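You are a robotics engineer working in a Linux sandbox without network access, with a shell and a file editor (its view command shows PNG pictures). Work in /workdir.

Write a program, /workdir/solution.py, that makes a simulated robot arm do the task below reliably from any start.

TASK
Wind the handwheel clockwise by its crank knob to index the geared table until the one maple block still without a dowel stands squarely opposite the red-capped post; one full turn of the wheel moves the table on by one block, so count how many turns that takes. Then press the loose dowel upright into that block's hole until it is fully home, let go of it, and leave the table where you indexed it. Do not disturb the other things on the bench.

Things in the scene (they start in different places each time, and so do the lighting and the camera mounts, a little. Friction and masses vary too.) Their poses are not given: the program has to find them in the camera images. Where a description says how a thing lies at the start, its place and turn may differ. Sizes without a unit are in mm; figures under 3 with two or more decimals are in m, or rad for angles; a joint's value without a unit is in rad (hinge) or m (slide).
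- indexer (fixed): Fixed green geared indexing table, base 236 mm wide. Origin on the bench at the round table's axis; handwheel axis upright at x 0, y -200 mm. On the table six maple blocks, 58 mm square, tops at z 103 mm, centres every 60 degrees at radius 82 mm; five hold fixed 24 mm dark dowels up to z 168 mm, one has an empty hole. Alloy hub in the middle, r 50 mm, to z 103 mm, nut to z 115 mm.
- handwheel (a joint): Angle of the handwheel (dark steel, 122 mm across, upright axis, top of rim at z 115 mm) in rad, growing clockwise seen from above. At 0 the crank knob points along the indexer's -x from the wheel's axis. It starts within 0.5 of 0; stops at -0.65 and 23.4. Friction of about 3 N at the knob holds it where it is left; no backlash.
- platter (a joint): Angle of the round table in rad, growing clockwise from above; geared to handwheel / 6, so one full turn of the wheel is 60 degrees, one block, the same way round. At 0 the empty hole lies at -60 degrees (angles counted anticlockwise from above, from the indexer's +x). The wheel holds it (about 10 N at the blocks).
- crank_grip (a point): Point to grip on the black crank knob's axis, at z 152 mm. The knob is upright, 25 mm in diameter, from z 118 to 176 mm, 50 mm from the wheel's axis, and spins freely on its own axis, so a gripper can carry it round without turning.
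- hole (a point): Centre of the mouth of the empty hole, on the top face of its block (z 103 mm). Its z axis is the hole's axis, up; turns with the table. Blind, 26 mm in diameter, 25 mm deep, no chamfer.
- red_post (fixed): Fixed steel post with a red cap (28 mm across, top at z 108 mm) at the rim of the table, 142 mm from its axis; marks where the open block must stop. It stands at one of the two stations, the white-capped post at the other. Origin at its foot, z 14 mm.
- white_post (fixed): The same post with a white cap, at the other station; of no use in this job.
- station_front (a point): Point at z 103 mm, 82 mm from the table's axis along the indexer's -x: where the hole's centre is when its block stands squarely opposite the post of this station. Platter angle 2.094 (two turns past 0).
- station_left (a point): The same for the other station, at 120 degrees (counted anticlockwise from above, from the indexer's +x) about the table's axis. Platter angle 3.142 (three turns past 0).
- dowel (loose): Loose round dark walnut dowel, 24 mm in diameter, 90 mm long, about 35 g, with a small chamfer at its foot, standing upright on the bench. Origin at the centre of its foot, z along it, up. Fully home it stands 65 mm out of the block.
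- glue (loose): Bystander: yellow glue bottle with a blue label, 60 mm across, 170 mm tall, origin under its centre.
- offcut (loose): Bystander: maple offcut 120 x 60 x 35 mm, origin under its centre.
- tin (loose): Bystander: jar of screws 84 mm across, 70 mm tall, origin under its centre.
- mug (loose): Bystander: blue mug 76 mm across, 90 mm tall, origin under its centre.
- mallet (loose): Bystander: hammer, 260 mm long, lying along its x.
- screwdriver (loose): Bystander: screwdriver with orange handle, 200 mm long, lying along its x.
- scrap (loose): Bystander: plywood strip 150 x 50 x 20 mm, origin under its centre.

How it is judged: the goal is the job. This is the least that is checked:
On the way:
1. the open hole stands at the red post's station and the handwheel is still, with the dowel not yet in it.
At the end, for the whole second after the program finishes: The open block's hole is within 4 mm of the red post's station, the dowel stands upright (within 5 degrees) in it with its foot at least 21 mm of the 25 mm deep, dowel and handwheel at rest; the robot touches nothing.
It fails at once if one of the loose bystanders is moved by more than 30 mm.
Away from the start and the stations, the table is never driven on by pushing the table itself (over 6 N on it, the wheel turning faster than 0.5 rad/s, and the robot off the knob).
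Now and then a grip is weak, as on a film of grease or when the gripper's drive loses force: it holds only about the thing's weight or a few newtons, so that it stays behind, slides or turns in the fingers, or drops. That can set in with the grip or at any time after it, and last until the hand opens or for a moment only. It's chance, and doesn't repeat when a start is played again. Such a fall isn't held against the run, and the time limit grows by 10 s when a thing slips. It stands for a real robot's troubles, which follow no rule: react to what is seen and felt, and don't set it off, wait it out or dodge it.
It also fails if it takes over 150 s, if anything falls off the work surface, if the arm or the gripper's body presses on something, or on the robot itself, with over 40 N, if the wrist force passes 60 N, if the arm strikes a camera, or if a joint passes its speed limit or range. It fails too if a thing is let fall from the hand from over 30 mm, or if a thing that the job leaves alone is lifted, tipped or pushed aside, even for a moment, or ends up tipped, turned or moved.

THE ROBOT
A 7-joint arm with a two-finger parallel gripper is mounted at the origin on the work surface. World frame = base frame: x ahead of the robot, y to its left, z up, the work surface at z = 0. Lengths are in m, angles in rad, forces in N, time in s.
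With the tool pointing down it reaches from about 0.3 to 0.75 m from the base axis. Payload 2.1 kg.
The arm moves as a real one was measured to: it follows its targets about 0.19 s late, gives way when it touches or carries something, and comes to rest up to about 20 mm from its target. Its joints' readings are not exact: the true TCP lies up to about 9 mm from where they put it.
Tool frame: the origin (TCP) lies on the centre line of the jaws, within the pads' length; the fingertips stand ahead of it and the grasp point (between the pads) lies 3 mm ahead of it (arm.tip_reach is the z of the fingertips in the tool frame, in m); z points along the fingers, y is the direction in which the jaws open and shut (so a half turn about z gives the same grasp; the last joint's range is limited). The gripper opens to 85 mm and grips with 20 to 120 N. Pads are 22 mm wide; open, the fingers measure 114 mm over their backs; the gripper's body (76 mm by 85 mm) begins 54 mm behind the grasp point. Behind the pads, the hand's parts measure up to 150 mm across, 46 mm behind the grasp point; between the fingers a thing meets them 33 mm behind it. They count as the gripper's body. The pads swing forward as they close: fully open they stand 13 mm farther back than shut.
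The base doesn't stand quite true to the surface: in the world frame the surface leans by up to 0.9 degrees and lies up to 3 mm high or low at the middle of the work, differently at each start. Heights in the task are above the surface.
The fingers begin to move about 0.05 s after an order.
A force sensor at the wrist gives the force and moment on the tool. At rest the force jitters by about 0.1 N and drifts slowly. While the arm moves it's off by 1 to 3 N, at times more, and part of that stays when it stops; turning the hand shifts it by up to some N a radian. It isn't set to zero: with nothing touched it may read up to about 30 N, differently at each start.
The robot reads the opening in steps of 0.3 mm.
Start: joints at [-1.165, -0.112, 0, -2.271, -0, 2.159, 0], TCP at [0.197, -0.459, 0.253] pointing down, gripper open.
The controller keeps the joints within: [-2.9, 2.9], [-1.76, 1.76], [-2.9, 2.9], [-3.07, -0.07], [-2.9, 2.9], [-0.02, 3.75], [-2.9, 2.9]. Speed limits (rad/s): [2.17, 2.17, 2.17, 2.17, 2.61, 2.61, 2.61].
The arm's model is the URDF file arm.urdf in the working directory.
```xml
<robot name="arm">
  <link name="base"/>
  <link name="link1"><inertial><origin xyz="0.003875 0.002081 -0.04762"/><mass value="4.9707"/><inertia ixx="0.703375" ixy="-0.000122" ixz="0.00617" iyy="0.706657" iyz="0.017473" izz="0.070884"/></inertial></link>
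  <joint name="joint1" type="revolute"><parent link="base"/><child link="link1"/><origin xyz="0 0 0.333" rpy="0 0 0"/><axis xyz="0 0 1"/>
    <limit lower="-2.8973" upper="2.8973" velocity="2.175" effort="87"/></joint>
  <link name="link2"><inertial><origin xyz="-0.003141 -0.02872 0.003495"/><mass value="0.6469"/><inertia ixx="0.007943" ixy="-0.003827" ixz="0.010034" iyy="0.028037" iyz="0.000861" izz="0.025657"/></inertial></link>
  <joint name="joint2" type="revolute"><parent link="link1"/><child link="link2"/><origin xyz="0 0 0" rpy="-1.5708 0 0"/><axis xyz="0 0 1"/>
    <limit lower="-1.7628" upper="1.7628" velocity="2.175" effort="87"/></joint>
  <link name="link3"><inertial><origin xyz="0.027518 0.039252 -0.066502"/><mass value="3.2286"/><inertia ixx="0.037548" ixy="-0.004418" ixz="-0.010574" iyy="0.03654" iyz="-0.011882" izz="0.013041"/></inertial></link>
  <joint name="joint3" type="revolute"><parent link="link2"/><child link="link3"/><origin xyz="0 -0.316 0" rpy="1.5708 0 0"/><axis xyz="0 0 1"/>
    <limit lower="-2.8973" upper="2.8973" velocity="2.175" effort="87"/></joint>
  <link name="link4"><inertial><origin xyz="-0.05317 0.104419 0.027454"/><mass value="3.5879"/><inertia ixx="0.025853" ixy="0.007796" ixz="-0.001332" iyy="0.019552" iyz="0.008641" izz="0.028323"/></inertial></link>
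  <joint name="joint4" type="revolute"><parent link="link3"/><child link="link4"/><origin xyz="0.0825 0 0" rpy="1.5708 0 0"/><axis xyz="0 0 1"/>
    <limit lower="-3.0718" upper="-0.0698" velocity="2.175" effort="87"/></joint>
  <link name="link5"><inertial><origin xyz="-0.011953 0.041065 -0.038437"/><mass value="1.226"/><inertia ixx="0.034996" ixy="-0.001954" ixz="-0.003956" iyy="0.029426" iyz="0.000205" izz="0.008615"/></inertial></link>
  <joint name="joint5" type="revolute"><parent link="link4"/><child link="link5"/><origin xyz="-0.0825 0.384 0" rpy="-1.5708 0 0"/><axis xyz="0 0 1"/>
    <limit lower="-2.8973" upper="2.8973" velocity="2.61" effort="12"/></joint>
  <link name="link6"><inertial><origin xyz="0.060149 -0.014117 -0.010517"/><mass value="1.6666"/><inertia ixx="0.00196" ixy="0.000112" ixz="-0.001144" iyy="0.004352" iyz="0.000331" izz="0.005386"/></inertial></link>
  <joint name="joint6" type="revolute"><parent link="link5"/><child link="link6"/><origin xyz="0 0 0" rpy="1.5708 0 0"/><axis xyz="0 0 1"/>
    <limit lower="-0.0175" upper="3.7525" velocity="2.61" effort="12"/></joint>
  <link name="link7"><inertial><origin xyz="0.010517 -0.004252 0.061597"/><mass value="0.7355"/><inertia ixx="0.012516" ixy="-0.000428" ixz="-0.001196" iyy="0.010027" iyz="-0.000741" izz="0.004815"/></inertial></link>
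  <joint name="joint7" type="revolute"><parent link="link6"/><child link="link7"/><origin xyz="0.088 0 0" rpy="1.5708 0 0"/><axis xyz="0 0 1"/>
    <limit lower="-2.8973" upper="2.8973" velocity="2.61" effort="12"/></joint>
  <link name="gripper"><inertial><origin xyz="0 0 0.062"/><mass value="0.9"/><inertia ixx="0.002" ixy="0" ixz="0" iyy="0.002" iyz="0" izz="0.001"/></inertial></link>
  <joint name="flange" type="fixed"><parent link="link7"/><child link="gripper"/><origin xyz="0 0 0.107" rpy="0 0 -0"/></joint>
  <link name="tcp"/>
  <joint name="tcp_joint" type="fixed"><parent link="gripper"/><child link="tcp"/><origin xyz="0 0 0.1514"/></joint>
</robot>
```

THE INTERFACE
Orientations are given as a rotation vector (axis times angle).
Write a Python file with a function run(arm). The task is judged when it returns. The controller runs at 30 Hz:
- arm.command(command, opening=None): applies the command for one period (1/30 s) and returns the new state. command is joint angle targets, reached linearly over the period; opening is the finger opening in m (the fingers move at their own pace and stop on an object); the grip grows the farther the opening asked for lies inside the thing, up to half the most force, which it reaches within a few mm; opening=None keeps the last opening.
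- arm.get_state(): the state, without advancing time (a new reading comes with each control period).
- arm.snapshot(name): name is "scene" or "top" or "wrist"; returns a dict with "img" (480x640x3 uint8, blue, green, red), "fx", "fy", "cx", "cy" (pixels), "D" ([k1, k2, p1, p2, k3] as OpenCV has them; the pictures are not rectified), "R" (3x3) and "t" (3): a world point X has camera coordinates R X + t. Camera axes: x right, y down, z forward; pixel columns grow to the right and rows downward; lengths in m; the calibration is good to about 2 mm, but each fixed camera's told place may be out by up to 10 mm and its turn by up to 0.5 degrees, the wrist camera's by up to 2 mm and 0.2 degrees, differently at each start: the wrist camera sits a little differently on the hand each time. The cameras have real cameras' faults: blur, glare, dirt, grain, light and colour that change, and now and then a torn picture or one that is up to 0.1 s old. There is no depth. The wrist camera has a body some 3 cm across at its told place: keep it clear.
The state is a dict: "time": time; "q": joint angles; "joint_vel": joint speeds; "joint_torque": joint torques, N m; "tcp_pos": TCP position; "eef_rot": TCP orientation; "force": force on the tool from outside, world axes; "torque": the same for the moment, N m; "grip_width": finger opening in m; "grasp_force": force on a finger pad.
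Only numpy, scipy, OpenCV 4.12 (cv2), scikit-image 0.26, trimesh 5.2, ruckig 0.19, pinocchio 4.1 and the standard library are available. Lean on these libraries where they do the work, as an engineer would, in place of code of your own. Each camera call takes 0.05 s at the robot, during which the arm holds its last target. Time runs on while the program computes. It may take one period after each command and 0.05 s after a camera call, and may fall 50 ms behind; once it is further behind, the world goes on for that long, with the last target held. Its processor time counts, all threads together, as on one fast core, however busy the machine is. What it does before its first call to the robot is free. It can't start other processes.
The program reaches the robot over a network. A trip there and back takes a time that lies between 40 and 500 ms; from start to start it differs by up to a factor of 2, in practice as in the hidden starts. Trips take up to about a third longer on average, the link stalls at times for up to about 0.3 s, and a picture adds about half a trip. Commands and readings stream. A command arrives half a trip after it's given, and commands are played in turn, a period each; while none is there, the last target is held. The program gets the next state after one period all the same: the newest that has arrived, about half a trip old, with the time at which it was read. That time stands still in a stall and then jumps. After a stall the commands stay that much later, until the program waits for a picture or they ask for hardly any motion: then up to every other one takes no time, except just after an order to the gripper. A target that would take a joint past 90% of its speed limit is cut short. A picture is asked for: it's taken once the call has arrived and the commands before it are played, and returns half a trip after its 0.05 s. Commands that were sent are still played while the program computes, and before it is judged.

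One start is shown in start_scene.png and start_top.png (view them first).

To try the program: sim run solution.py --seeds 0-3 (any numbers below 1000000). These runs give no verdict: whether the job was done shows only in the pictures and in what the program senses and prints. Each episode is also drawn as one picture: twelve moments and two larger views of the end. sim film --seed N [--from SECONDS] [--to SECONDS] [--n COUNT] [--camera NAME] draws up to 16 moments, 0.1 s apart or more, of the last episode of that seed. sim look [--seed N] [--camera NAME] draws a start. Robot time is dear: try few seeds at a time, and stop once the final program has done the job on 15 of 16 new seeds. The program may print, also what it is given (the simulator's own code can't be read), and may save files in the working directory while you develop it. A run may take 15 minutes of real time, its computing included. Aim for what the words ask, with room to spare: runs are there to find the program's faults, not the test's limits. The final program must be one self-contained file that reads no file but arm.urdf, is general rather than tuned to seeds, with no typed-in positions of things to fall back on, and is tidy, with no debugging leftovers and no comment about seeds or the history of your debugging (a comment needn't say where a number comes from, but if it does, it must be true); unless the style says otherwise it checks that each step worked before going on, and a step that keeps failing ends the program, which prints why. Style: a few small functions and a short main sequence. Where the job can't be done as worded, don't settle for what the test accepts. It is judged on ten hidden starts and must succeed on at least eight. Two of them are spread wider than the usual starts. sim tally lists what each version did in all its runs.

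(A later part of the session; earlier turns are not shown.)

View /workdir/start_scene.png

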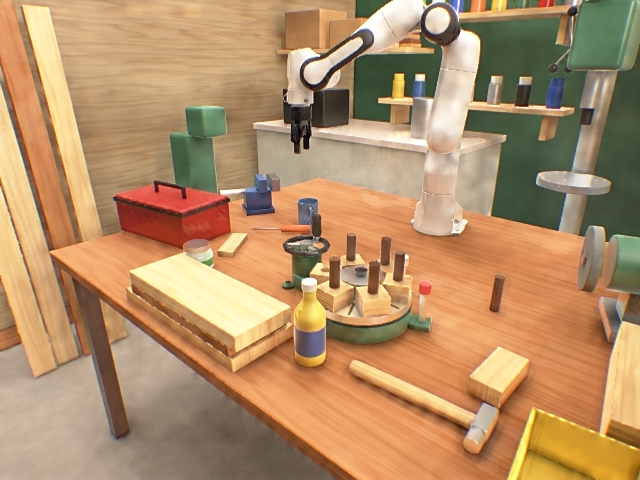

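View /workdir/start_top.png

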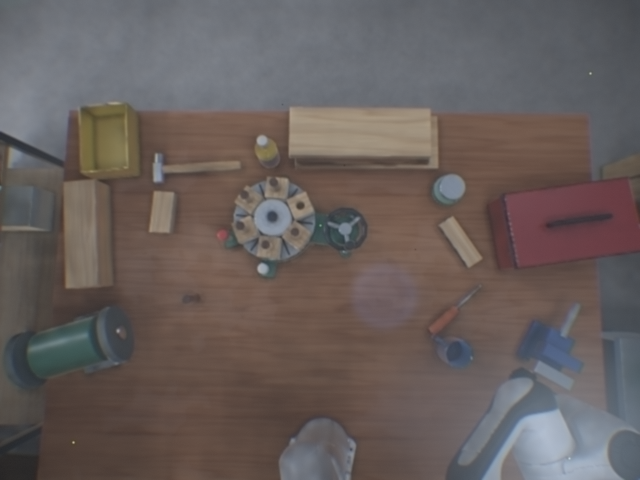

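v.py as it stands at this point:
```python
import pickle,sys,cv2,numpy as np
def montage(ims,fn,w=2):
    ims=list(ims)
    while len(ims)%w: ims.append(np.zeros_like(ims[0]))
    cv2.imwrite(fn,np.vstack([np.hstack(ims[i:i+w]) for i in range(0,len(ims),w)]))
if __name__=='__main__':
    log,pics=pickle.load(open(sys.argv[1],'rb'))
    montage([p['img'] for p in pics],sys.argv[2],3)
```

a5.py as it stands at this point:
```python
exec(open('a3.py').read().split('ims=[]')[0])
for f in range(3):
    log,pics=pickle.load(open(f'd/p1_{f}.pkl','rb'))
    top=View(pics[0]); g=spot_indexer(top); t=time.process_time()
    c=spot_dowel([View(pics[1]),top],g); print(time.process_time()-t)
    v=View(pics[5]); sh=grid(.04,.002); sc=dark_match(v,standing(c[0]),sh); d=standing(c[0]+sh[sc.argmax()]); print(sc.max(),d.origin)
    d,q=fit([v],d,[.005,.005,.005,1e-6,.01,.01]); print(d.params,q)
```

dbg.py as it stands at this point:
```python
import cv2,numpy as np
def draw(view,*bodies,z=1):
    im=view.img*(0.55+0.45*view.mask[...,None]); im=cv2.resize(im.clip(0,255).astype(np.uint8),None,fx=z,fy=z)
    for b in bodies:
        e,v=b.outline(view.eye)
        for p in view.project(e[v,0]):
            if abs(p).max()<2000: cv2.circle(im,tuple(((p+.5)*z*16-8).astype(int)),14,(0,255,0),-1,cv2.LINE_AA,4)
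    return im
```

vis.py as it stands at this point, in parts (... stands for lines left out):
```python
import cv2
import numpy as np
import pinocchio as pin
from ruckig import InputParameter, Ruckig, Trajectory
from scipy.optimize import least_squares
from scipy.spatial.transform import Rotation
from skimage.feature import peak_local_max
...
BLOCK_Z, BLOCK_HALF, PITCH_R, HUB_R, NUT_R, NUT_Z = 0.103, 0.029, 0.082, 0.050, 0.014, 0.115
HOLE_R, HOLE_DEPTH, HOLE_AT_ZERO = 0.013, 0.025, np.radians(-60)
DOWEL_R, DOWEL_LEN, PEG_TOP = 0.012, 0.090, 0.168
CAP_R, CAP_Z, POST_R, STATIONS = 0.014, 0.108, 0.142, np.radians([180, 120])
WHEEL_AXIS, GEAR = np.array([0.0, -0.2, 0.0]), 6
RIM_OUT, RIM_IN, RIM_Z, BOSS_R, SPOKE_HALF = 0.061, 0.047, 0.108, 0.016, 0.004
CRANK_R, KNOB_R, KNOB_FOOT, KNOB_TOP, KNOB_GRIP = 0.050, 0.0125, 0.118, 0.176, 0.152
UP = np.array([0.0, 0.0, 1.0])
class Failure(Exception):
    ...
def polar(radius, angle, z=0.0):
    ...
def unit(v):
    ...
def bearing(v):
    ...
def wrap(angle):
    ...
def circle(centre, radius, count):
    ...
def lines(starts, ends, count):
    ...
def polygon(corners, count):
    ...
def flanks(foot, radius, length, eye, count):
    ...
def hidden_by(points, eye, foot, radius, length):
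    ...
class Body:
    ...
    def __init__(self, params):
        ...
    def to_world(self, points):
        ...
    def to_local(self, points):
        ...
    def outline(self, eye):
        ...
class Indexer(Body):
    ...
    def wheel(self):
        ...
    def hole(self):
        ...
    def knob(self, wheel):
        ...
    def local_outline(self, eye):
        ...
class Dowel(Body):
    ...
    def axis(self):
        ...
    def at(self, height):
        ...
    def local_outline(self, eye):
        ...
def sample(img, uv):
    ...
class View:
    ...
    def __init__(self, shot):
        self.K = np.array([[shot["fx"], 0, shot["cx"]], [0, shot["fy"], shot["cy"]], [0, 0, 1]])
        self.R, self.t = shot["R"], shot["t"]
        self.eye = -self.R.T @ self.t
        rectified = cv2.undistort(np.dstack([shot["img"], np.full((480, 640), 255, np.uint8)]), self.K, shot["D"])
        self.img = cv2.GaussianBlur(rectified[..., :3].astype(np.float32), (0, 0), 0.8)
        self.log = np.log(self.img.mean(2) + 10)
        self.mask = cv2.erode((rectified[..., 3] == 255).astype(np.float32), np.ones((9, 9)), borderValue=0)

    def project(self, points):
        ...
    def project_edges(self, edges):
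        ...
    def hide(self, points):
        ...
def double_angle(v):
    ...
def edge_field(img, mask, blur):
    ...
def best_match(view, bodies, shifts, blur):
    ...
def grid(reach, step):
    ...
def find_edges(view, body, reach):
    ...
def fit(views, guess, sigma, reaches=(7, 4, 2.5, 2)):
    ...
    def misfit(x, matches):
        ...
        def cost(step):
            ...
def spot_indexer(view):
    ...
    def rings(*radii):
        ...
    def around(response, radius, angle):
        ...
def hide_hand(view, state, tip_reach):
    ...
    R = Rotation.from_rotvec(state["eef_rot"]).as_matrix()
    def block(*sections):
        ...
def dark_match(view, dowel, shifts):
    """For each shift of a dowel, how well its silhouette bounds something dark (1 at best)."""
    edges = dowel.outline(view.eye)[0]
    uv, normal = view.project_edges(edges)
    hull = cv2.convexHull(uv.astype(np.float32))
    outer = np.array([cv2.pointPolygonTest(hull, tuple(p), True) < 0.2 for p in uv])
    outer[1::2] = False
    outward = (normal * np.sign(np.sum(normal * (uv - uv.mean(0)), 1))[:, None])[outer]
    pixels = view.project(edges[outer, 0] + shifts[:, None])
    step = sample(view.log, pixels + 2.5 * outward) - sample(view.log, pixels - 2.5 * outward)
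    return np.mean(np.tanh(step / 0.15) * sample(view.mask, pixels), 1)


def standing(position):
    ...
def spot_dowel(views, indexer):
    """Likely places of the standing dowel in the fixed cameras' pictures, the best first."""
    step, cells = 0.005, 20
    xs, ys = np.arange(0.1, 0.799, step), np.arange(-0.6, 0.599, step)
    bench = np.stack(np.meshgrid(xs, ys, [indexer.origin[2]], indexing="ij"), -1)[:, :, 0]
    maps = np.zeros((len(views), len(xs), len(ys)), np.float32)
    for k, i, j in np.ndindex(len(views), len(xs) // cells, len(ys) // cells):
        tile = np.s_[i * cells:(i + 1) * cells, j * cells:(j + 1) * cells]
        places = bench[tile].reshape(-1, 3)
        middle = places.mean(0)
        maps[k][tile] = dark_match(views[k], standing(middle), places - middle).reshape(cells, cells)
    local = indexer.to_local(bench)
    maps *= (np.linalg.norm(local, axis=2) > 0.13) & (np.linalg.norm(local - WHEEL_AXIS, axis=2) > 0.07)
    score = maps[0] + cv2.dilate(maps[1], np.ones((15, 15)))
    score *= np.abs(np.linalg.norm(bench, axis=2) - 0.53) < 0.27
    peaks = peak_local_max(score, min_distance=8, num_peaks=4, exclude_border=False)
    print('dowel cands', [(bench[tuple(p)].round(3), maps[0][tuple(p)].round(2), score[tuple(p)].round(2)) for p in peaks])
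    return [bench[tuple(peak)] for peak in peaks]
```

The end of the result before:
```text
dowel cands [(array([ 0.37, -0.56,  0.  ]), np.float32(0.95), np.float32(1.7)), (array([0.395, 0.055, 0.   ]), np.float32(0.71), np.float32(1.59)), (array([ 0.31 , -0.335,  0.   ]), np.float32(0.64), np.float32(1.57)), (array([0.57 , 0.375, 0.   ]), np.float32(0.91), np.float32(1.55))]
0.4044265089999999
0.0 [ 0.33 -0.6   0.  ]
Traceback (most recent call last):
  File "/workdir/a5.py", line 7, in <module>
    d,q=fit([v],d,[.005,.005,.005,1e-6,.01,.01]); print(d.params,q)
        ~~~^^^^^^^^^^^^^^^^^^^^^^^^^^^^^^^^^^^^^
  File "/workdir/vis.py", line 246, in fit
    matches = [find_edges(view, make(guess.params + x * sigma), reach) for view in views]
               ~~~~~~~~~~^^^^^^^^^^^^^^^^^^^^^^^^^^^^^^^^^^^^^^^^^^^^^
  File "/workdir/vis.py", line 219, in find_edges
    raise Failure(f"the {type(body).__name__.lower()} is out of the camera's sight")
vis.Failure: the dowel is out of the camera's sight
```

```bash
cd /workdir; cat > p2.py <<'E'
import pickle,os
def run(arm):
    p=[arm.snapshot('top'),arm.snapshot('scene')]
    n='d/st_%05d.pkl'%(int(abs(p[0]['t'][0])*1e8)%100000); pickle.dump(p,open(n,'wb')); print(n, arm.get_state()['time'])
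E
sim run p2.py --seeds 10-33 | grep -E "pkl" | tr '\n' ' '; python - <<'E'
import glob,pickle
from v import montage
montage([pickle.load(open(f,'rb'))[1]['img'][170:420,160:600] for f in sorted(glob.glob('d/st_*'))],'m0.png',4)
E
```

View /workdir/m0.png

```text
    d/st_94173.pkl 1.4     d/st_38124.pkl 1.1833     d/st_65138.pkl 1.375     d/st_85330.pkl 1.5333     d/st_42768.pkl 0.9417     d/st_49630.pkl 1.3417     d/st_82134.pkl 0.9583     d/st_30258.pkl 1.2333     d/st_35140.pkl 0.9333     d/st_13353.pkl 1.425     d/st_92974.pkl 1.35     d/st_41266.pkl 0.9417     d/st_73716.pkl 1.125     d/st_22205.pkl 1.225     d/st_13678.pkl 1.325     d/st_29143.pkl 1.3083     d/st_80079.pkl 1.1083     d/st_39452.pkl 1.3833     d/st_25756.pkl 1.0417     d/st_41572.pkl 1.5583     d/st_78988.pkl 1.2083     d/st_33206.pkl 1.275     d/st_48079.pkl 1.4667     d/st_07002.pkl 1.4833
```

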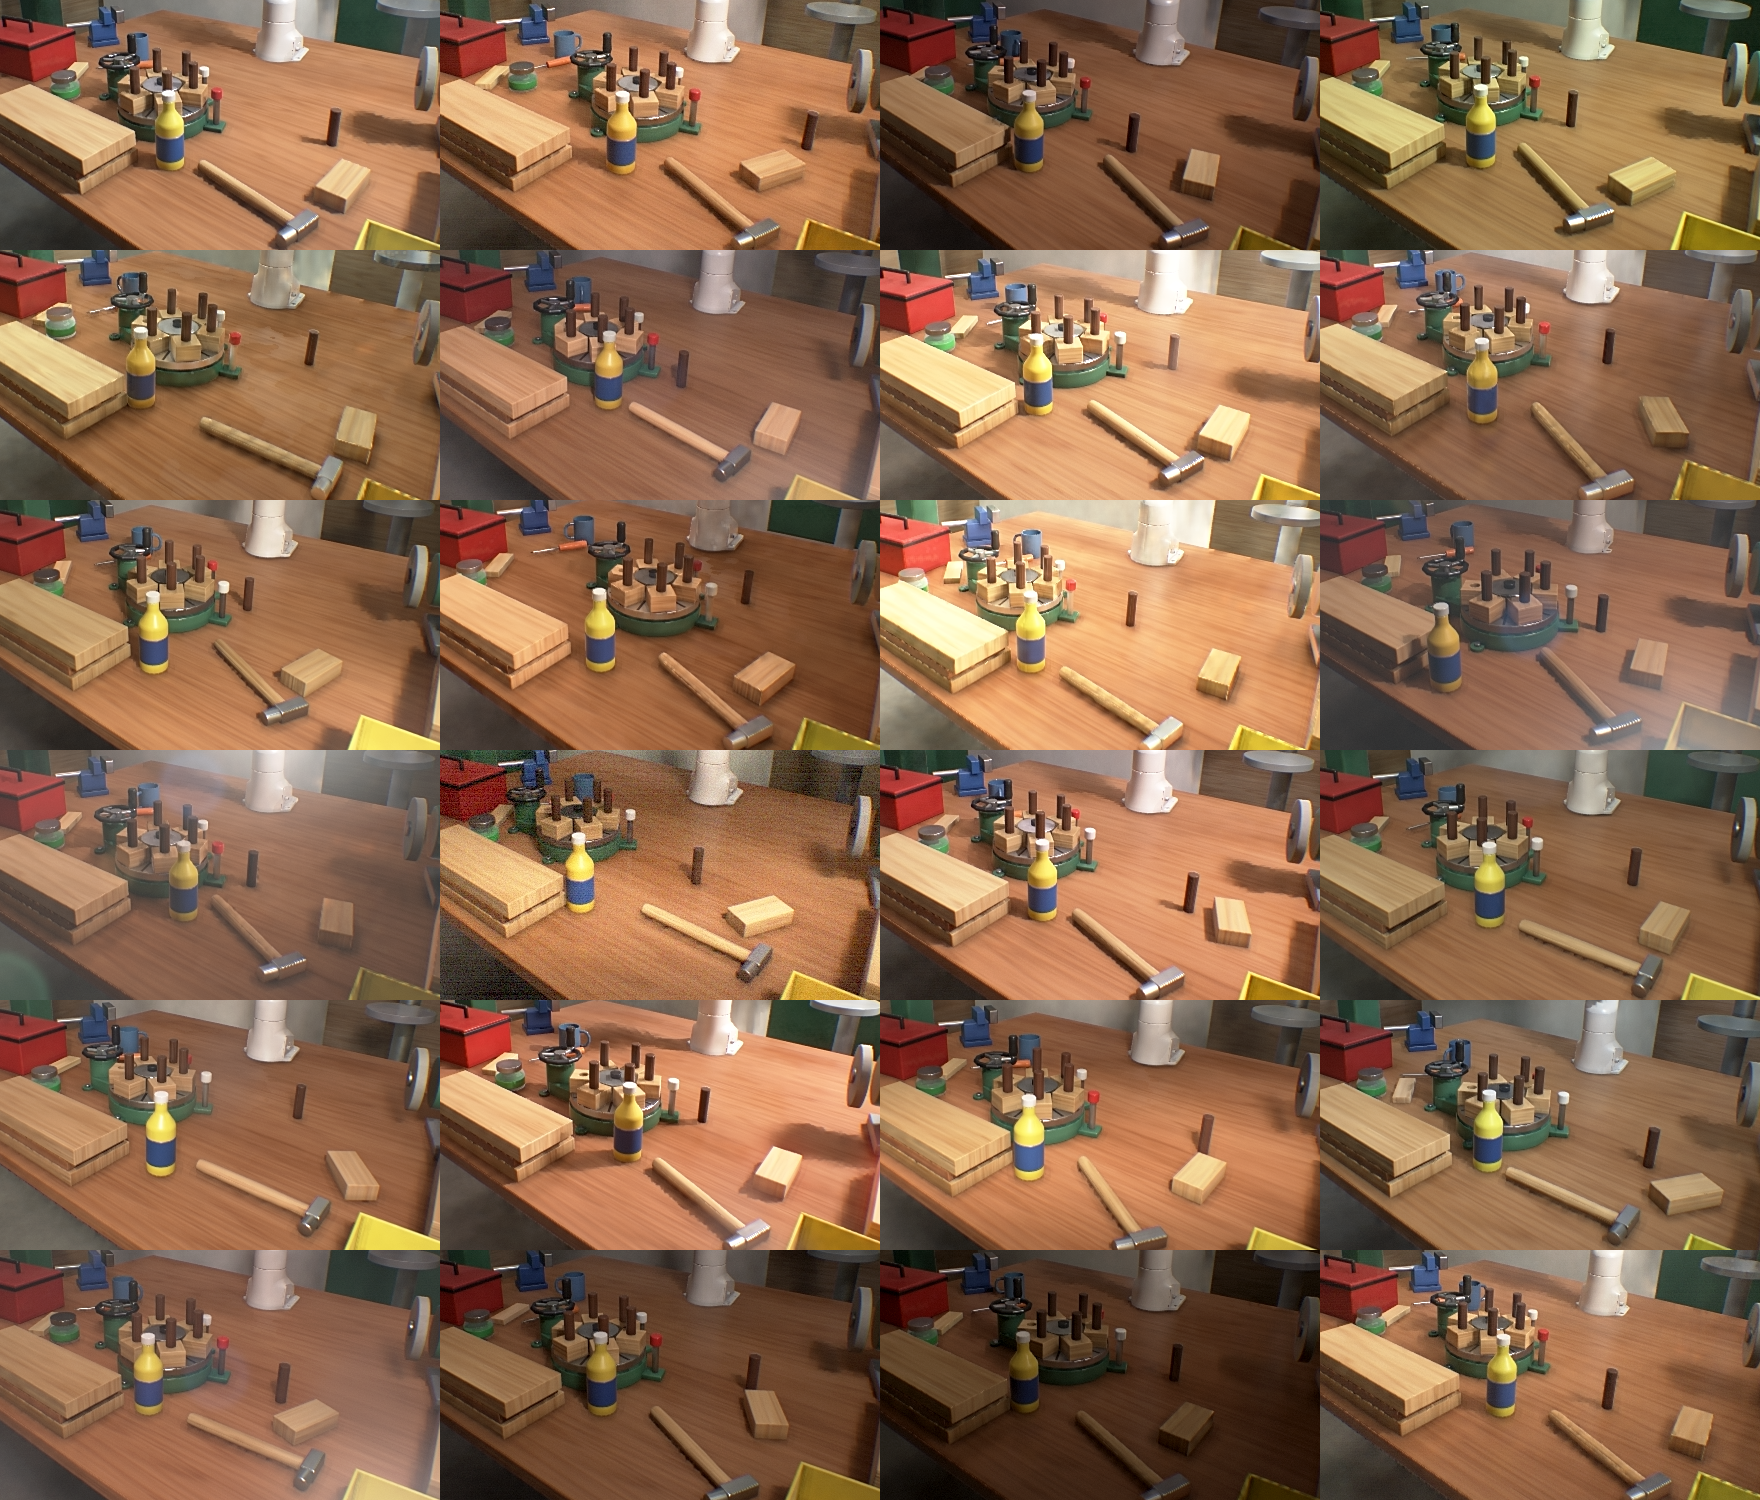

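```bash
cd /workdir; python - <<'E'
s=open('vis.py').read()
s=s.replace("np.log(self.img.mean(2) + 10)","np.log(self.img + 10)")
s=s.replace('''    step = sample(view.log, pixels + 2.5 * outward) - sample(view.log, pixels - 2.5 * outward)
    return np.mean(np.tanh(step / 0.15) * sample(view.mask, pixels), 1)''','''    inside, outside = sample(view.log, pixels - 2.5 * outward), sample(view.log, pixels + 3 * outward)
    darker = np.tanh((outside - inside).mean(2) / 0.12) * sample(view.mask, pixels)
    uneven = np.abs(outside - outside.mean(1, keepdims=True)).mean((1, 2))
    return darker.mean(1) - uneven''')
s=s.replace('''    step, cells = 0.005, 20
''','''    for view in views:
        view.hide(indexer.outline(view.eye)[0][:, 0])
    step, cells = 0.005, 20
''')
s=s.replace("score = maps[0] + cv2.dilate","score = maps[0] + 0.5 * cv2.dilate")
s=s.replace("[(bench[tuple(p)].round(3), maps[0][tuple(p)].round(2), score[tuple(p)].round(2)) for p in peaks]","np.array([(*bench[tuple(p)][:2], maps[0][tuple(p)], score[tuple(p)]) for p in peaks[:3]]).round(2).tolist()")
open('vis.py','w').write(s)
E
cat > a6.py <<'E'
exec(open('a3.py').read().split('ims=[]')[0])
import glob
for f in sorted(glob.glob('d/st_*')):
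    pics=pickle.load(open(f,'rb'))
    top=View(pics[0]); g=spot_indexer(top); print(g.params[[0,1,3]],end=' ')
    c=spot_dowel([View(pics[1]),top],g)
E
python a5.py; python a6.py | sed -E 's/([0-9]\.[0-9]{2})[0-9]{6,}/\1/g'
```

```text
dowel cands [[0.58, 0.38, 0.81, 1.12], [0.37, -0.56, 0.76, 1.11], [0.13, 0.52, 0.77, 0.93]]
0.47434742499999993
0.348226 [0.579 0.362 0.   ]
[ 0.5743  0.3636  0.0091 -0.      0.0029  0.0132] 0.7692307692307693
dowel cands [[0.57, 0.36, 0.85, 1.3], [0.72, 0.14, 0.59, 1.0], [0.75, 0.05, 0.38, 0.74]]
0.49479428300000006
0.83978325 [0.556 0.343 0.   ]
[ 0.5576  0.3435  0.0002 -0.     -0.0019  0.0061] 0.8737864077669902
dowel cands [[0.46, 0.3, 0.85, 1.29], [0.36, -0.6, 0.69, 1.01], [0.11, 0.52, 0.77, 0.87]]
0.46184246799999995
0.57515323 [0.477 0.291 0.   ]
[ 0.4755  0.2951  0.004   0.      0.0086 -0.0145] 0.9019607843137255
[ 0.616  0.008 -0.192] dowel cands [[0.47, 0.4, 0.83, 1.29], [0.34, -0.6, 0.76, 1.06], [0.15, 0.51, 0.76, 0.86]]
[ 0.56    0.1    -0.2269] dowel cands [[0.42, 0.47, 0.82, 1.29], [0.37, -0.39, 0.76, 1.17], [0.36, -0.6, 0.77, 1.11]]
[ 0.586  -0.032  -0.0698] dowel cands [[0.6, 0.27, 0.89, 1.36], [0.37, -0.58, 0.68, 1.01], [0.65, -0.2, 0.64, 0.93]]
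[ 0.562  -0.006  -0.2618] dowel cands [[0.51, 0.24, 0.94, 1.41], [0.5, 0.13, 0.7, 1.09], [0.35, -0.6, 0.76, 1.06]]
[ 0.57    0.056  -0.1745] dowel cands [[0.35, 0.32, 0.8, 1.21], [0.35, -0.58, 0.83, 1.15], [0.79, 0.12, 0.6, 0.97]]
[ 0.596   0.     -0.1396] dowel cands [[0.56, 0.23, 0.87, 1.33], [0.34, -0.6, 0.78, 1.03], [0.1, 0.49, 0.74, 0.89]]
[ 0.548   0.032  -0.1396] dowel cands [[0.41, 0.25, 0.87, 1.33], [0.37, -0.6, 0.8, 1.14], [0.79, 0.1, 0.54, 0.96]]
[ 0.582   0.02   -0.0873] dowel cands [[0.41, 0.27, 0.88, 1.36], [0.37, -0.6, 0.73, 0.97], [0.14, 0.52, 0.84, 0.91]]
[ 0.572   0.028  -0.2618] dowel cands [[0.46, 0.19, 0.89, 1.35], [0.38, -0.56, 0.67, 0.9], [0.67, 0.23, 0.3, 0.78]]
[ 0.518   0.124  -0.2793] dowel cands [[0.35, 0.29, 0.76, 1.12], [0.26, -0.41, 0.78, 1.1], [0.36, -0.6, 0.74, 0.89]]
[ 0.606  -0.074  -0.1396] dowel cands [[0.5, 0.22, 0.97, 1.38], [0.16, 0.53, 0.87, 0.93], [0.1, 0.57, 0.83, 0.88]]
[0.64   0.136  0.0349] dowel cands [[0.53, 0.31, 0.84, 1.3], [0.57, 0.26, 0.66, 1.06], [0.36, -0.6, 0.53, 0.83]]
[ 0.622   0.036  -0.1745] dowel cands [[0.56, 0.25, 0.92, 1.39], [0.63, 0.17, 0.5, 0.91], [0.36, -0.6, 0.57, 0.9]]
[ 0.564  -0.086   0.0873] dowel cands [[0.54, 0.27, 0.89, 1.35], [0.1, 0.49, 0.64, 0.85], [0.1, 0.55, 0.57, 0.81]]
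[ 0.57   -0.012  -0.1571] dowel cands [[0.54, 0.39, 0.74, 1.18], [0.66, -0.25, 0.44, 0.8], [0.61, 0.46, 0.55, 0.79]]
[ 0.588   0.016  -0.2793] dowel cands [[0.44, 0.35, 0.8, 1.26], [0.38, -0.55, 0.65, 0.89], [0.74, 0.04, 0.46, 0.78]]
[ 0.576  -0.026  -0.0349] dowel cands [[0.4, 0.31, 0.79, 1.23], [0.35, -0.6, 0.72, 0.97], [0.45, -0.46, 0.56, 0.88]]
[0.598 0.05  0.   ] dowel cands [[0.5, 0.25, 0.86, 1.33], [0.34, -0.6, 0.74, 1.04], [0.28, -0.58, 0.58, 0.88]]
[ 0.608   0.004  -0.2094] dowel cands [[0.5, 0.39, 0.69, 1.16], [0.35, -0.6, 0.73, 1.01], [0.1, 0.56, 0.59, 0.81]]
[0.572  0.064  0.0175] dowel cands [[0.53, 0.41, 0.84, 1.31], [0.77, 0.11, 0.71, 1.04], [0.37, -0.58, 0.77, 0.95]]
[ 0.604   0.046  -0.1396] dowel cands [[0.58, 0.35, 0.83, 1.29], [0.37, -0.57, 0.75, 0.92], [0.77, 0.08, 0.52, 0.92]]
[ 0.632  0.048 -0.192] dowel cands [[0.49, 0.38, 0.68, 1.09], [0.34, -0.6, 0.75, 0.99], [0.58, 0.41, 0.46, 0.81]]
[ 0.55    0.036  -0.0524] dowel cands [[0.45, 0.3, 0.71, 1.18], [0.78, 0.1, 0.69, 1.05], [0.17, 0.58, 0.61, 0.91]]
[ 0.574  -0.012  -0.2269] dowel cands [[0.58, 0.34, 0.75, 1.22], [0.36, -0.58, 0.77, 1.07], [0.48, 0.6, 0.53, 0.82]]
```

```bash
cd /workdir; python - <<'E'
s=open('vis.py').read()
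s=s.replace('''    return darker.mean(1) - uneven''','''    bluish = np.maximum((inside[..., 0] - inside[..., 2]).mean(1), 0)
    return darker.mean(1) - uneven - 2 * bluish''')
open('vis.py','w').write(s)
E
python a6.py | sed -E 's/([0-9]\.[0-9]{2})[0-9]{6,}/\1/g' | cut -c25-110
cat > rob.py <<'E'


# ---------------------------------------------------------------- the arm

PERIOD = 1 / 30
# Friction leaves a joint short of its target by about this much, moving down or up (rad).
FRICTION_LEAD = np.array([[-0.007, -0.011, -0.0055, -0.017, -0.015, -0.034, -0.0135],
                          [0.007, 0.008, 0.0055, 0.027, 0.015, 0.025, 0.023]])
JOINT_SPEED = 1.3


def pointing_down(yaw):
    return Rotation.from_euler("ZX", [yaw, np.pi]).as_matrix()


def timing(duration, ramp):
    """Progress from 0 to 1, a value per period: `duration` at full speed, reached within `ramp`."""
    plan, trajectory = InputParameter(1), Trajectory(1)
    plan.target_position, plan.max_velocity = [1.0], [1 / duration]
    plan.max_acceleration, plan.max_jerk = [2 / duration / ramp], [4 / duration / ramp ** 2]
    Ruckig(1).calculate(plan, trajectory)
    times = np.linspace(0, trajectory.duration, int(trajectory.duration / PERIOD) + 2)[1:]
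    return [trajectory.at_time(t)[0][0] for t in times]


class Robot:
    """Tool motions, with the joints' friction fed forward."""

    def __init__(self, arm):
        self.model = pin.buildModelFromUrdf("arm.urdf")
        self.data, self.frame = self.model.createData(), self.model.getFrameId("tcp")
        self.arm, self.state = arm, arm.get_state()
        self.q = np.array(self.state["q"])
        self.lead, self.band = np.zeros(7), FRICTION_LEAD.copy()
        self.opening = None

    @property
    def position(self):
        return self.state["tcp_pos"]

    @property
    def rotation(self):
        return Rotation.from_rotvec(self.state["eef_rot"]).as_matrix()

    def pose(self, q=None):
        """The tool's pose at some joint angles, by default the planned ones."""
        pin.framesForwardKinematics(self.model, self.data, self.q if q is None else q)
        placement = self.data.oMf[self.frame]
        return placement.translation.copy(), placement.rotation.copy()

    def solve(self, position, rotation, q):
        """Joint angles near q for a pose, with the third joint left as it is."""
        for _ in range(30):
            p, R = self.pose(q)
            error = np.r_[position - p, pin.log3(rotation @ R.T)]
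            if np.abs(error).max() < 1e-5:
                if np.all((q > self.model.lowerPositionLimit + 0.06) & (q < self.model.upperPositionLimit - 0.06)):
                    return q
                break
            J = pin.computeFrameJacobian(self.model, self.data, q, self.frame, pin.LOCAL_WORLD_ALIGNED)
            J[:, 2] = 0
            q = q + np.linalg.lstsq(J, error, rcond=None)[0]
        raise Failure(f"the arm cannot reach {np.round(position, 3)}")

    def step(self, q):
        self.lead = np.clip(self.lead + np.clip(200 * (q - self.q), -0.012, 0.012), *self.band)
        self.q = q
        self.state = self.arm.command(q + self.lead, self.opening)

    def hold(self, seconds):
        for _ in range(round(seconds / PERIOD)):
            self.step(self.q)

    def follow(self, path, duration, ramp=0.5, until=None):
        """Follow a path (a function from 0..1 to a pose). False if `until` ended it early."""
        for share in timing(duration, ramp):
            start, q = self.q, self.solve(*path(share), self.q)
            for between in np.linspace(start, q, 2 + int(np.abs(q - start).max() / (JOINT_SPEED * PERIOD)))[1:]:
                self.step(between)
            if until and until():
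                return False
        return True

    def move(self, position, rotation=None, speed=0.25, until=None):
        """Move in a straight line, turning the hand the way that does not pass its back to the base."""
        p, R = self.pose()
        rotation = R if rotation is None else rotation
        spin = wrap(bearing(rotation[:, 1]) + np.pi / 2) - wrap(bearing(R[:, 1]) + np.pi / 2)
        lean = pin.log3(R.T @ pin.exp3(-spin * UP) @ rotation)
        duration = max(np.linalg.norm(position - p) / speed, np.hypot(spin, np.linalg.norm(lean)) / 1.1, 0.05)
        return self.follow(lambda s: (p + s * (position - p), pin.exp3(s * spin * UP) @ R @ pin.exp3(s * lean)),
                           duration, until=until)

    def look(self, camera="wrist"):
        """A picture taken at rest. It also brings the state up to date with the commands sent."""
        self.hold(0.5)
        for _ in range(4):
            shot = self.arm.snapshot(camera)
            self.state = self.arm.get_state()
            if np.abs(self.state["joint_vel"]).max() < 0.02:
                break
        view = View(shot)
        if camera == "wrist":
            hide_hand(view, self.state, self.arm.tip_reach)
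        return view

    def learn_friction(self):
        """At rest and touching nothing: plan on from where the joints are, and note what they needed."""
        needed = self.q + self.lead - self.state["q"]
        for side in (0, 1):
            pushing = self.lead == self.band[side]
            usual = FRICTION_LEAD[side]
            self.band[side] = np.where(pushing, np.clip(needed, usual - 0.008, usual + 0.008), self.band[side])
        self.q, self.lead = np.array(self.state["q"]), np.clip(needed, *self.band)

    def set_opening(self, opening, seconds=0.0):
        self.opening = opening
        self.hold(seconds)

    def holds(self, diameter):
        return abs(self.state["grip_width"] - diameter) < 0.003 and self.state["grasp_force"] > 1.0
E
cat > task.py <<'E'


# ---------------------------------------------------------------- the job

TRAVEL_Z = 0.26
FAR_SIGMA = (0.005, 0.005, 0.005, 0.03, 0.01, 0.01, 0.2)
NEAR_SIGMA = (0.003, 0.003, 0.003, 0.01, 0.005, 0.005, 0.05)


def varied(indexer, yaws, wheels):
    return [Indexer([*indexer.origin, indexer.yaw + yaw, *indexer.params[4:6], wheel])
            for yaw in yaws for wheel in wheels]


def survey(robot, guess, wheels, shifts, yaws):
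    robot.move(guess.to_world(np.array([-0.01, -0.07, 0.36])), pointing_down(guess.yaw))
    for _ in range(3):
        view = robot.look()
        indexer, share = fit([view], best_match(view, varied(guess, yaws, wheels), shifts, 2), FAR_SIGMA)
        note('survey', view, indexer, share)
        if share > 0.4:
            return indexer, view
    raise Failure("the indexer cannot be made out in the wrist camera")


def red_station(view, indexer):
    caps = [indexer.to_world(circle(cap, CAP_R / 2, 12)[:, 0]) for cap in polar(POST_R, STATIONS, CAP_Z)]
    colour = np.median(sample(view.log, view.project(np.array(caps))), 1)
    redness = colour[:, 2] - colour[:, 1]
    print('redness', redness)
    return STATIONS[redness.argmax()]


def crank(robot, indexer, goal):
    rotation = pointing_down(indexer.yaw + np.pi / 2)
    robot.set_opening(0.060)
    robot.move(indexer.knob(indexer.wheel) + 0.09 * UP - 0.02 * rotation[:, 0], rotation)
    view = robot.look()
    indexer, share = fit([view], best_match(view, [indexer], grid(0.008, 0.001), 1.5), NEAR_SIGMA)
    note('knob', view, indexer, share)
    grip = indexer.knob(indexer.wheel)
    robot.move(grip + 0.065 * UP)
    robot.move(grip, speed=0.1)
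    note('at knob', robot.look(), indexer, robot.position - grip)
    robot.set_opening(0.017, 0.6)
    note('grip', robot.look(), indexer, robot.position - grip, robot.state['grip_width'], robot.state['grasp_force'])

    def wind(start, end):
        return robot.follow(lambda s: (indexer.knob(start + s * (end - start)), rotation),
                            max(abs(end - start) / 1.4, 0.1), 0.8, lambda: not robot.holds(2 * KNOB_R))

    if wind(indexer.wheel, goal):
        view = robot.look()
        lag = wrap(goal - np.pi + bearing(indexer.to_local(robot.position) - WHEEL_AXIS))
        note('wound', view, indexer, lag, robot.state['force'])
        if abs(lag) > 0.03:
            wind(goal, goal + lag)
    else: print('LOST KNOB')
    note('end', robot.look(), indexer, robot.position - indexer.knob(goal), robot.state['force'])
    robot.set_opening(0.060, 0.6)
    robot.move(robot.pose()[0] + 0.09 * UP)


def run(arm):
    robot = Robot(arm)
    top, scene = View(arm.snapshot("top")), View(arm.snapshot("scene"))
    indexer = spot_indexer(top)
    places = spot_dowel([scene, top], indexer)
    robot.move(robot.pose()[0] + 0.06 * UP)
    indexer, view = survey(robot, indexer, np.arange(-0.5, 0.51, 0.125), grid(0.03, 0.003), (-0.03, 0, 0.03))
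    station = red_station(view, indexer)
    goal = GEAR * ((HOLE_AT_ZERO - station) % (2 * np.pi))
    crank(robot, indexer, goal)
    indexer, view = survey(robot, indexer, np.arange(-0.6, 23.4, 0.125), grid(0.003, 0.003), (0,))
    print('goal', goal, indexer.wheel)

    rotation = pointing_down(bearing(indexer.origin - places[0]))
    robot.set_opening(0.060)
    robot.move(places[0] + TRAVEL_Z * UP, rotation)
    v1 = robot.look()
    shifts = grid(0.045, 0.002)
    score = dark_match(v1, standing(places[0]), shifts)
    dowel, share = fit([v1], standing(places[0] + shifts[score.argmax()]), (.005, .005, .005, 1e-6, .01, .01))
    note('dowel far', v1, dowel, score.max(), share)
    robot.move(dowel.at(0.14))
    v2 = robot.look()
    d2, share = fit([v2], dowel, (.003, .003, .003, 1e-6, .01, .01))
    note('dowel near', v2, d2, share)
    dowel, share = fit([v1, v2], d2, (.003, .003, .003, 1e-6, .01, .01))
    note('dowel both', v2, dowel, share)
    robot.learn_friction()
    robot.move(dowel.at(0.068), rotation, speed=0.1)
    note('at dowel', robot.look(), dowel, robot.position - dowel.at(0.068))
    robot.set_opening(0.016, 0.6)
    note('grip', robot.look(), dowel, robot.position - dowel.at(0.068), robot.state['grip_width'], robot.state['grasp_force'])
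    robot.move(dowel.at(0.068) + 0.128 * UP)
    rotation = pointing_down(indexer.yaw + station - np.pi / 2)
    robot.move(indexer.to_world(polar(0.17, station, 0.128 + 0.068)), rotation)
    robot.move(indexer.hole() + (0.068 + 0.02) * UP)
    for k in range(4):
        view = robot.look()
        robot.learn_friction()
        held = Dowel([*(robot.position + 0.068 * robot.rotation[:, 2]), bearing(rotation[:, 0]), 0, 0])
        held, share = fit([view], held, (.003, .002, .003, 1e-6, .01, .02))
        note('held', view, held, share, (held.origin - robot.position) @ robot.rotation)
        view.hide(held.outline(view.eye)[0][:, 0])
        indexer, share = fit([view], best_match(view, [indexer], grid(0.008, 0.001), 1.5), NEAR_SIGMA)
        error = indexer.hole() - held.origin
        note('hole', view, indexer, share, error)
        if k and np.hypot(*error[:2]) < 0.0004:
            break
        robot.move(robot.position + error + 0.006 * UP, rotation, speed=0.05)
    f0 = robot.state['force']; p0 = robot.position
    for depth in (0.008, 0.031):
        robot.move(p0 + error - depth * UP, speed=0.03)
        note('press', robot.look(), indexer, robot.position - p0 - error, robot.state['force'] - f0)
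    robot.set_opening(0.045, 0.6)
    robot.move(robot.pose()[0] + 0.1 * UP)
    note('done', robot.look(), indexer)
E
cat > wrap.py <<'E'

import pickle as _pk, os as _os
exec(open('dbg.py').read())
np.set_printoptions(precision=4,suppress=True,linewidth=200)
_N=[]; _L=[]; _S=[]
class _Rec:
    def __init__(s,a): s.a=a; s.tip_reach=a.tip_reach
    def get_state(s): return s.a.get_state()
    def command(s,q,o=None):
        st=s.a.command(q,o); _L.append((q,o,st)); return st
    def snapshot(s,n):
        c=s.a.snapshot(n); _S.append(dict(c,name=n,state=s.a.get_state())); return c
def note(tag,view,body,*a):
    print('%.1f'%_S[-1]['state']['time'],tag,'#%d'%(len(_S)-1),body.params if body is not None else '',*[np.round(x,4) for x in a])
    _N.append((tag,len(_S)-1,type(body).__name__,None if body is None else body.params))
_run=run
def run(arm):
    try: _run(_Rec(arm))
    finally:
        n='d/r_%05d.pkl'%(int(abs(_S[0]['t'][0])*1e8)%100000); _pk.dump((_L,_S,_N),open(n,'wb')); print(n)
E
cat > show.py <<'E'
import pickle,sys; from vis import *; from v import montage; from dbg import draw
L,S,N=pickle.load(open(sys.argv[1],'rb')); ims=[]
for tag,k,ty,p in N:
    if len(sys.argv)>2 and not any(tag.startswith(x) for x in sys.argv[2:]): continue
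    v=View(S[k])
    if S[k]['name']=='wrist': hide_hand(v,S[k]['state'],.022)
    im=draw(v,*([] if p is None else [globals()[ty](p)])); cv2.putText(im,f'{tag} {k}',(10,25),0,.8,(255,0,255),2); ims.append(im)
montage(ims[:16],'m0.png',4 if len(ims)>9 else 3 if len(ims)>4 else 2)
E
cat vis.py rob.py task.py wrap.py > t.py; sim run t.py --seeds 0
```

```text
owel cands [[0.47, 0.4, 0.83, 1.29], [0.35, -0.6, 0.74, 1.04], [0.15, 0.51, 0.76, 0.86
] dowel cands [[0.42, 0.47, 0.82, 1.29], [0.36, -0.6, 0.77, 1.11], [0.36, -0.4, 0.71, 
] dowel cands [[0.6, 0.27, 0.89, 1.36], [0.65, -0.2, 0.64, 0.93], [0.38, -0.58, 0.59, 
] dowel cands [[0.51, 0.24, 0.94, 1.41], [0.5, 0.13, 0.7, 1.09], [0.35, -0.6, 0.74, 1.
] dowel cands [[0.35, 0.32, 0.8, 1.21], [0.35, -0.59, 0.82, 1.14], [0.79, 0.12, 0.6, 0
] dowel cands [[0.56, 0.23, 0.87, 1.33], [0.1, 0.49, 0.74, 0.89], [0.76, 0.14, 0.61, 0
] dowel cands [[0.41, 0.25, 0.87, 1.33], [0.37, -0.6, 0.8, 1.13], [0.79, 0.1, 0.54, 0.
] dowel cands [[0.41, 0.27, 0.88, 1.36], [0.37, -0.6, 0.7, 0.93], [0.14, 0.52, 0.84, 0
] dowel cands [[0.46, 0.19, 0.89, 1.35], [0.38, -0.56, 0.67, 0.9], [0.67, 0.23, 0.3, 0
] dowel cands [[0.35, 0.29, 0.76, 1.12], [0.27, -0.41, 0.74, 0.9], [0.1, 0.56, 0.78, 0
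] dowel cands [[0.5, 0.22, 0.97, 1.38], [0.16, 0.53, 0.87, 0.93], [0.1, 0.57, 0.83, 0.
owel cands [[0.53, 0.31, 0.84, 1.3], [0.57, 0.26, 0.66, 1.06], [0.67, 0.44, 0.56, 0.81
] dowel cands [[0.56, 0.25, 0.92, 1.39], [0.63, 0.17, 0.5, 0.91], [0.36, -0.6, 0.57, 0
] dowel cands [[0.54, 0.27, 0.89, 1.35], [0.1, 0.49, 0.64, 0.85], [0.1, 0.55, 0.57, 0.
] dowel cands [[0.54, 0.39, 0.74, 1.18], [0.66, -0.25, 0.44, 0.8], [0.61, 0.46, 0.55, 
] dowel cands [[0.44, 0.35, 0.8, 1.26], [0.39, -0.54, 0.71, 0.8], [0.74, 0.04, 0.46, 0
] dowel cands [[0.4, 0.31, 0.79, 1.23], [0.45, -0.46, 0.56, 0.88], [0.21, 0.55, 0.56, 
l cands [[0.5, 0.25, 0.86, 1.33], [0.34, -0.6, 0.74, 1.03], [0.13, 0.51, 0.68, 0.87]]
] dowel cands [[0.5, 0.39, 0.69, 1.16], [0.35, -0.6, 0.7, 0.95], [0.1, 0.56, 0.59, 0.8
owel cands [[0.53, 0.41, 0.84, 1.31], [0.77, 0.11, 0.71, 1.04], [0.39, -0.57, 0.74, 0.
] dowel cands [[0.58, 0.35, 0.83, 1.29], [0.77, 0.08, 0.52, 0.92], [0.38, -0.57, 0.74,
owel cands [[0.49, 0.38, 0.68, 1.09], [0.35, -0.6, 0.68, 0.92], [0.58, 0.41, 0.46, 0.8
] dowel cands [[0.45, 0.3, 0.71, 1.18], [0.78, 0.1, 0.69, 1.05], [0.17, 0.58, 0.61, 0.
] dowel cands [[0.58, 0.34, 0.75, 1.22], [0.36, -0.59, 0.77, 1.07], [0.48, 0.6, 0.53, 
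seed 0: ran (63.59 s, 2.36 s of it while the program computed)
  peaks (forces smoothed over 0.04 s; joint_speed as a share of its limit): {'wrist_N': 29.71, 'joint_speed': 0.49}
  printed:
    dowel cands [[0.46, 0.3, 0.85, 1.29], [0.36, -0.6, 0.69, 1.0], [0.11, 0.52, 0.77, 0.87]]
    6.3 survey #2 [ 0.5858  0.0561  0.0069 -0.1391 -0.0124 -0.0102 -0.3986] 0.635
    redness [0. 0.]
    10.8 knob #3 [ 0.5836  0.0598  0.0069 -0.1387 -0.0116 -0.0109 -0.4227] 0.5972
    13.8 at knob #4 [ 0.5836  0.0598  0.0069 -0.1387 -0.0116 -0.0109 -0.4227] [-0.0053  0.0017 -0.0118]
    15.4 grip #5 [ 0.5836  0.0598  0.0069 -0.1387 -0.0116 -0.0109 -0.4227] [-0.0012  0.0009 -0.0109] 0.0238 60.4376
    26.6 wound #6 [ 0.5836  0.0598  0.0069 -0.1387 -0.0116 -0.0109 -0.4227] 0.1259 [  1.8422   5.0241 -18.3448]
    28.4 end #7 [ 0.5836  0.0598  0.0069 -0.1387 -0.0116 -0.0109 -0.4227] [-0.0007 -0.001  -0.0104] [ -1.2532   5.2518 -15.0948]
    32.9 survey #8 [ 0.5862  0.0562  0.007  -0.1391 -0.0099 -0.0146 12.547 ] 0.5791
    goal 12.566370614359174 12.547025273865458
    36.3 dowel far #9 [ 0.4715  0.2942  0.0069 -0.     -0.003  -0.0111] 0.6082 0.932
    38.4 dowel near #10 [ 0.4705  0.2952  0.0082 -0.     -0.0019 -0.0096] 0.8824
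    38.4 dowel both #10 [ 0.4706  0.2952  0.0082  0.     -0.0004 -0.0088] 0.7366
    40.6 at dowel #11 [ 0.4706  0.2952  0.0082  0.     -0.0004 -0.0088] [0.0015 0.0024 0.0003]
    42.2 grip #12 [ 0.4706  0.2952  0.0082  0.     -0.0004 -0.0088] [0.0019 0.0027 0.0008] 0.0226 58.6517
    48.0 held #13 [0.5083 0.069  0.1292 1.4316 0.     0.0058] 0.8485 [0.001  0.0019 0.0692]
    48.0 hole #13 [ 0.5867  0.0652  0.0079 -0.1345  0.0061 -0.0087 12.5484] 0.6148 [-0.0038  0.0064 -0.0191]
    50.1 held #14 [ 0.501   0.0755  0.1143  1.4316 -0.0003  0.0142] 0.8529 [0.0003 0.0021 0.0677]
    50.1 hole #14 [ 0.5865  0.0661  0.0084 -0.1332  0.0108 -0.0085 12.5434] 0.6667 [ 0.0032  0.0002 -0.0037]
    51.8 held #15 [0.5036 0.072  0.1194 1.4316 0.0058 0.0202] 0.5278 [-0.0035 -0.0003  0.0642]
    51.8 hole #15 [ 0.5867  0.0662  0.0082 -0.1328  0.0123 -0.0084 12.5455] 0.6571 [ 0.0007  0.0037 -0.0089]
    53.7 held #16 [ 0.5167  0.0821  0.1181  1.4316 -0.0174  0.0011] 0.9091 [0.0013 0.0021 0.0706]
    53.7 hole #16 [ 0.5862  0.0662  0.0077 -0.1341  0.012  -0.0033 12.54  ] 0.6328 [-0.0123 -0.0065 -0.0076]
    57.1 press #17 [ 0.5862  0.0662  0.0077 -0.1341  0.012  -0.0033 12.54  ] [0.0048 0.0026 0.0029] [-0.9079  0.5532 14.8055]
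    59.4 press #18 [ 0.5862  0.0662  0.0077 -0.1341  0.012  -0.0033 12.54  ] [0.0042 0.0024 0.0026] [-5.0187 -0.3532 29.4561]
    62.1 done #19 [ 0.5862  0.0662  0.0077 -0.1341  0.012  -0.0033 12.54  ]
    d/r_37542.pkl
seed 0 drawn, picture: /workdir/pics/film_29_0.png
1 run
```

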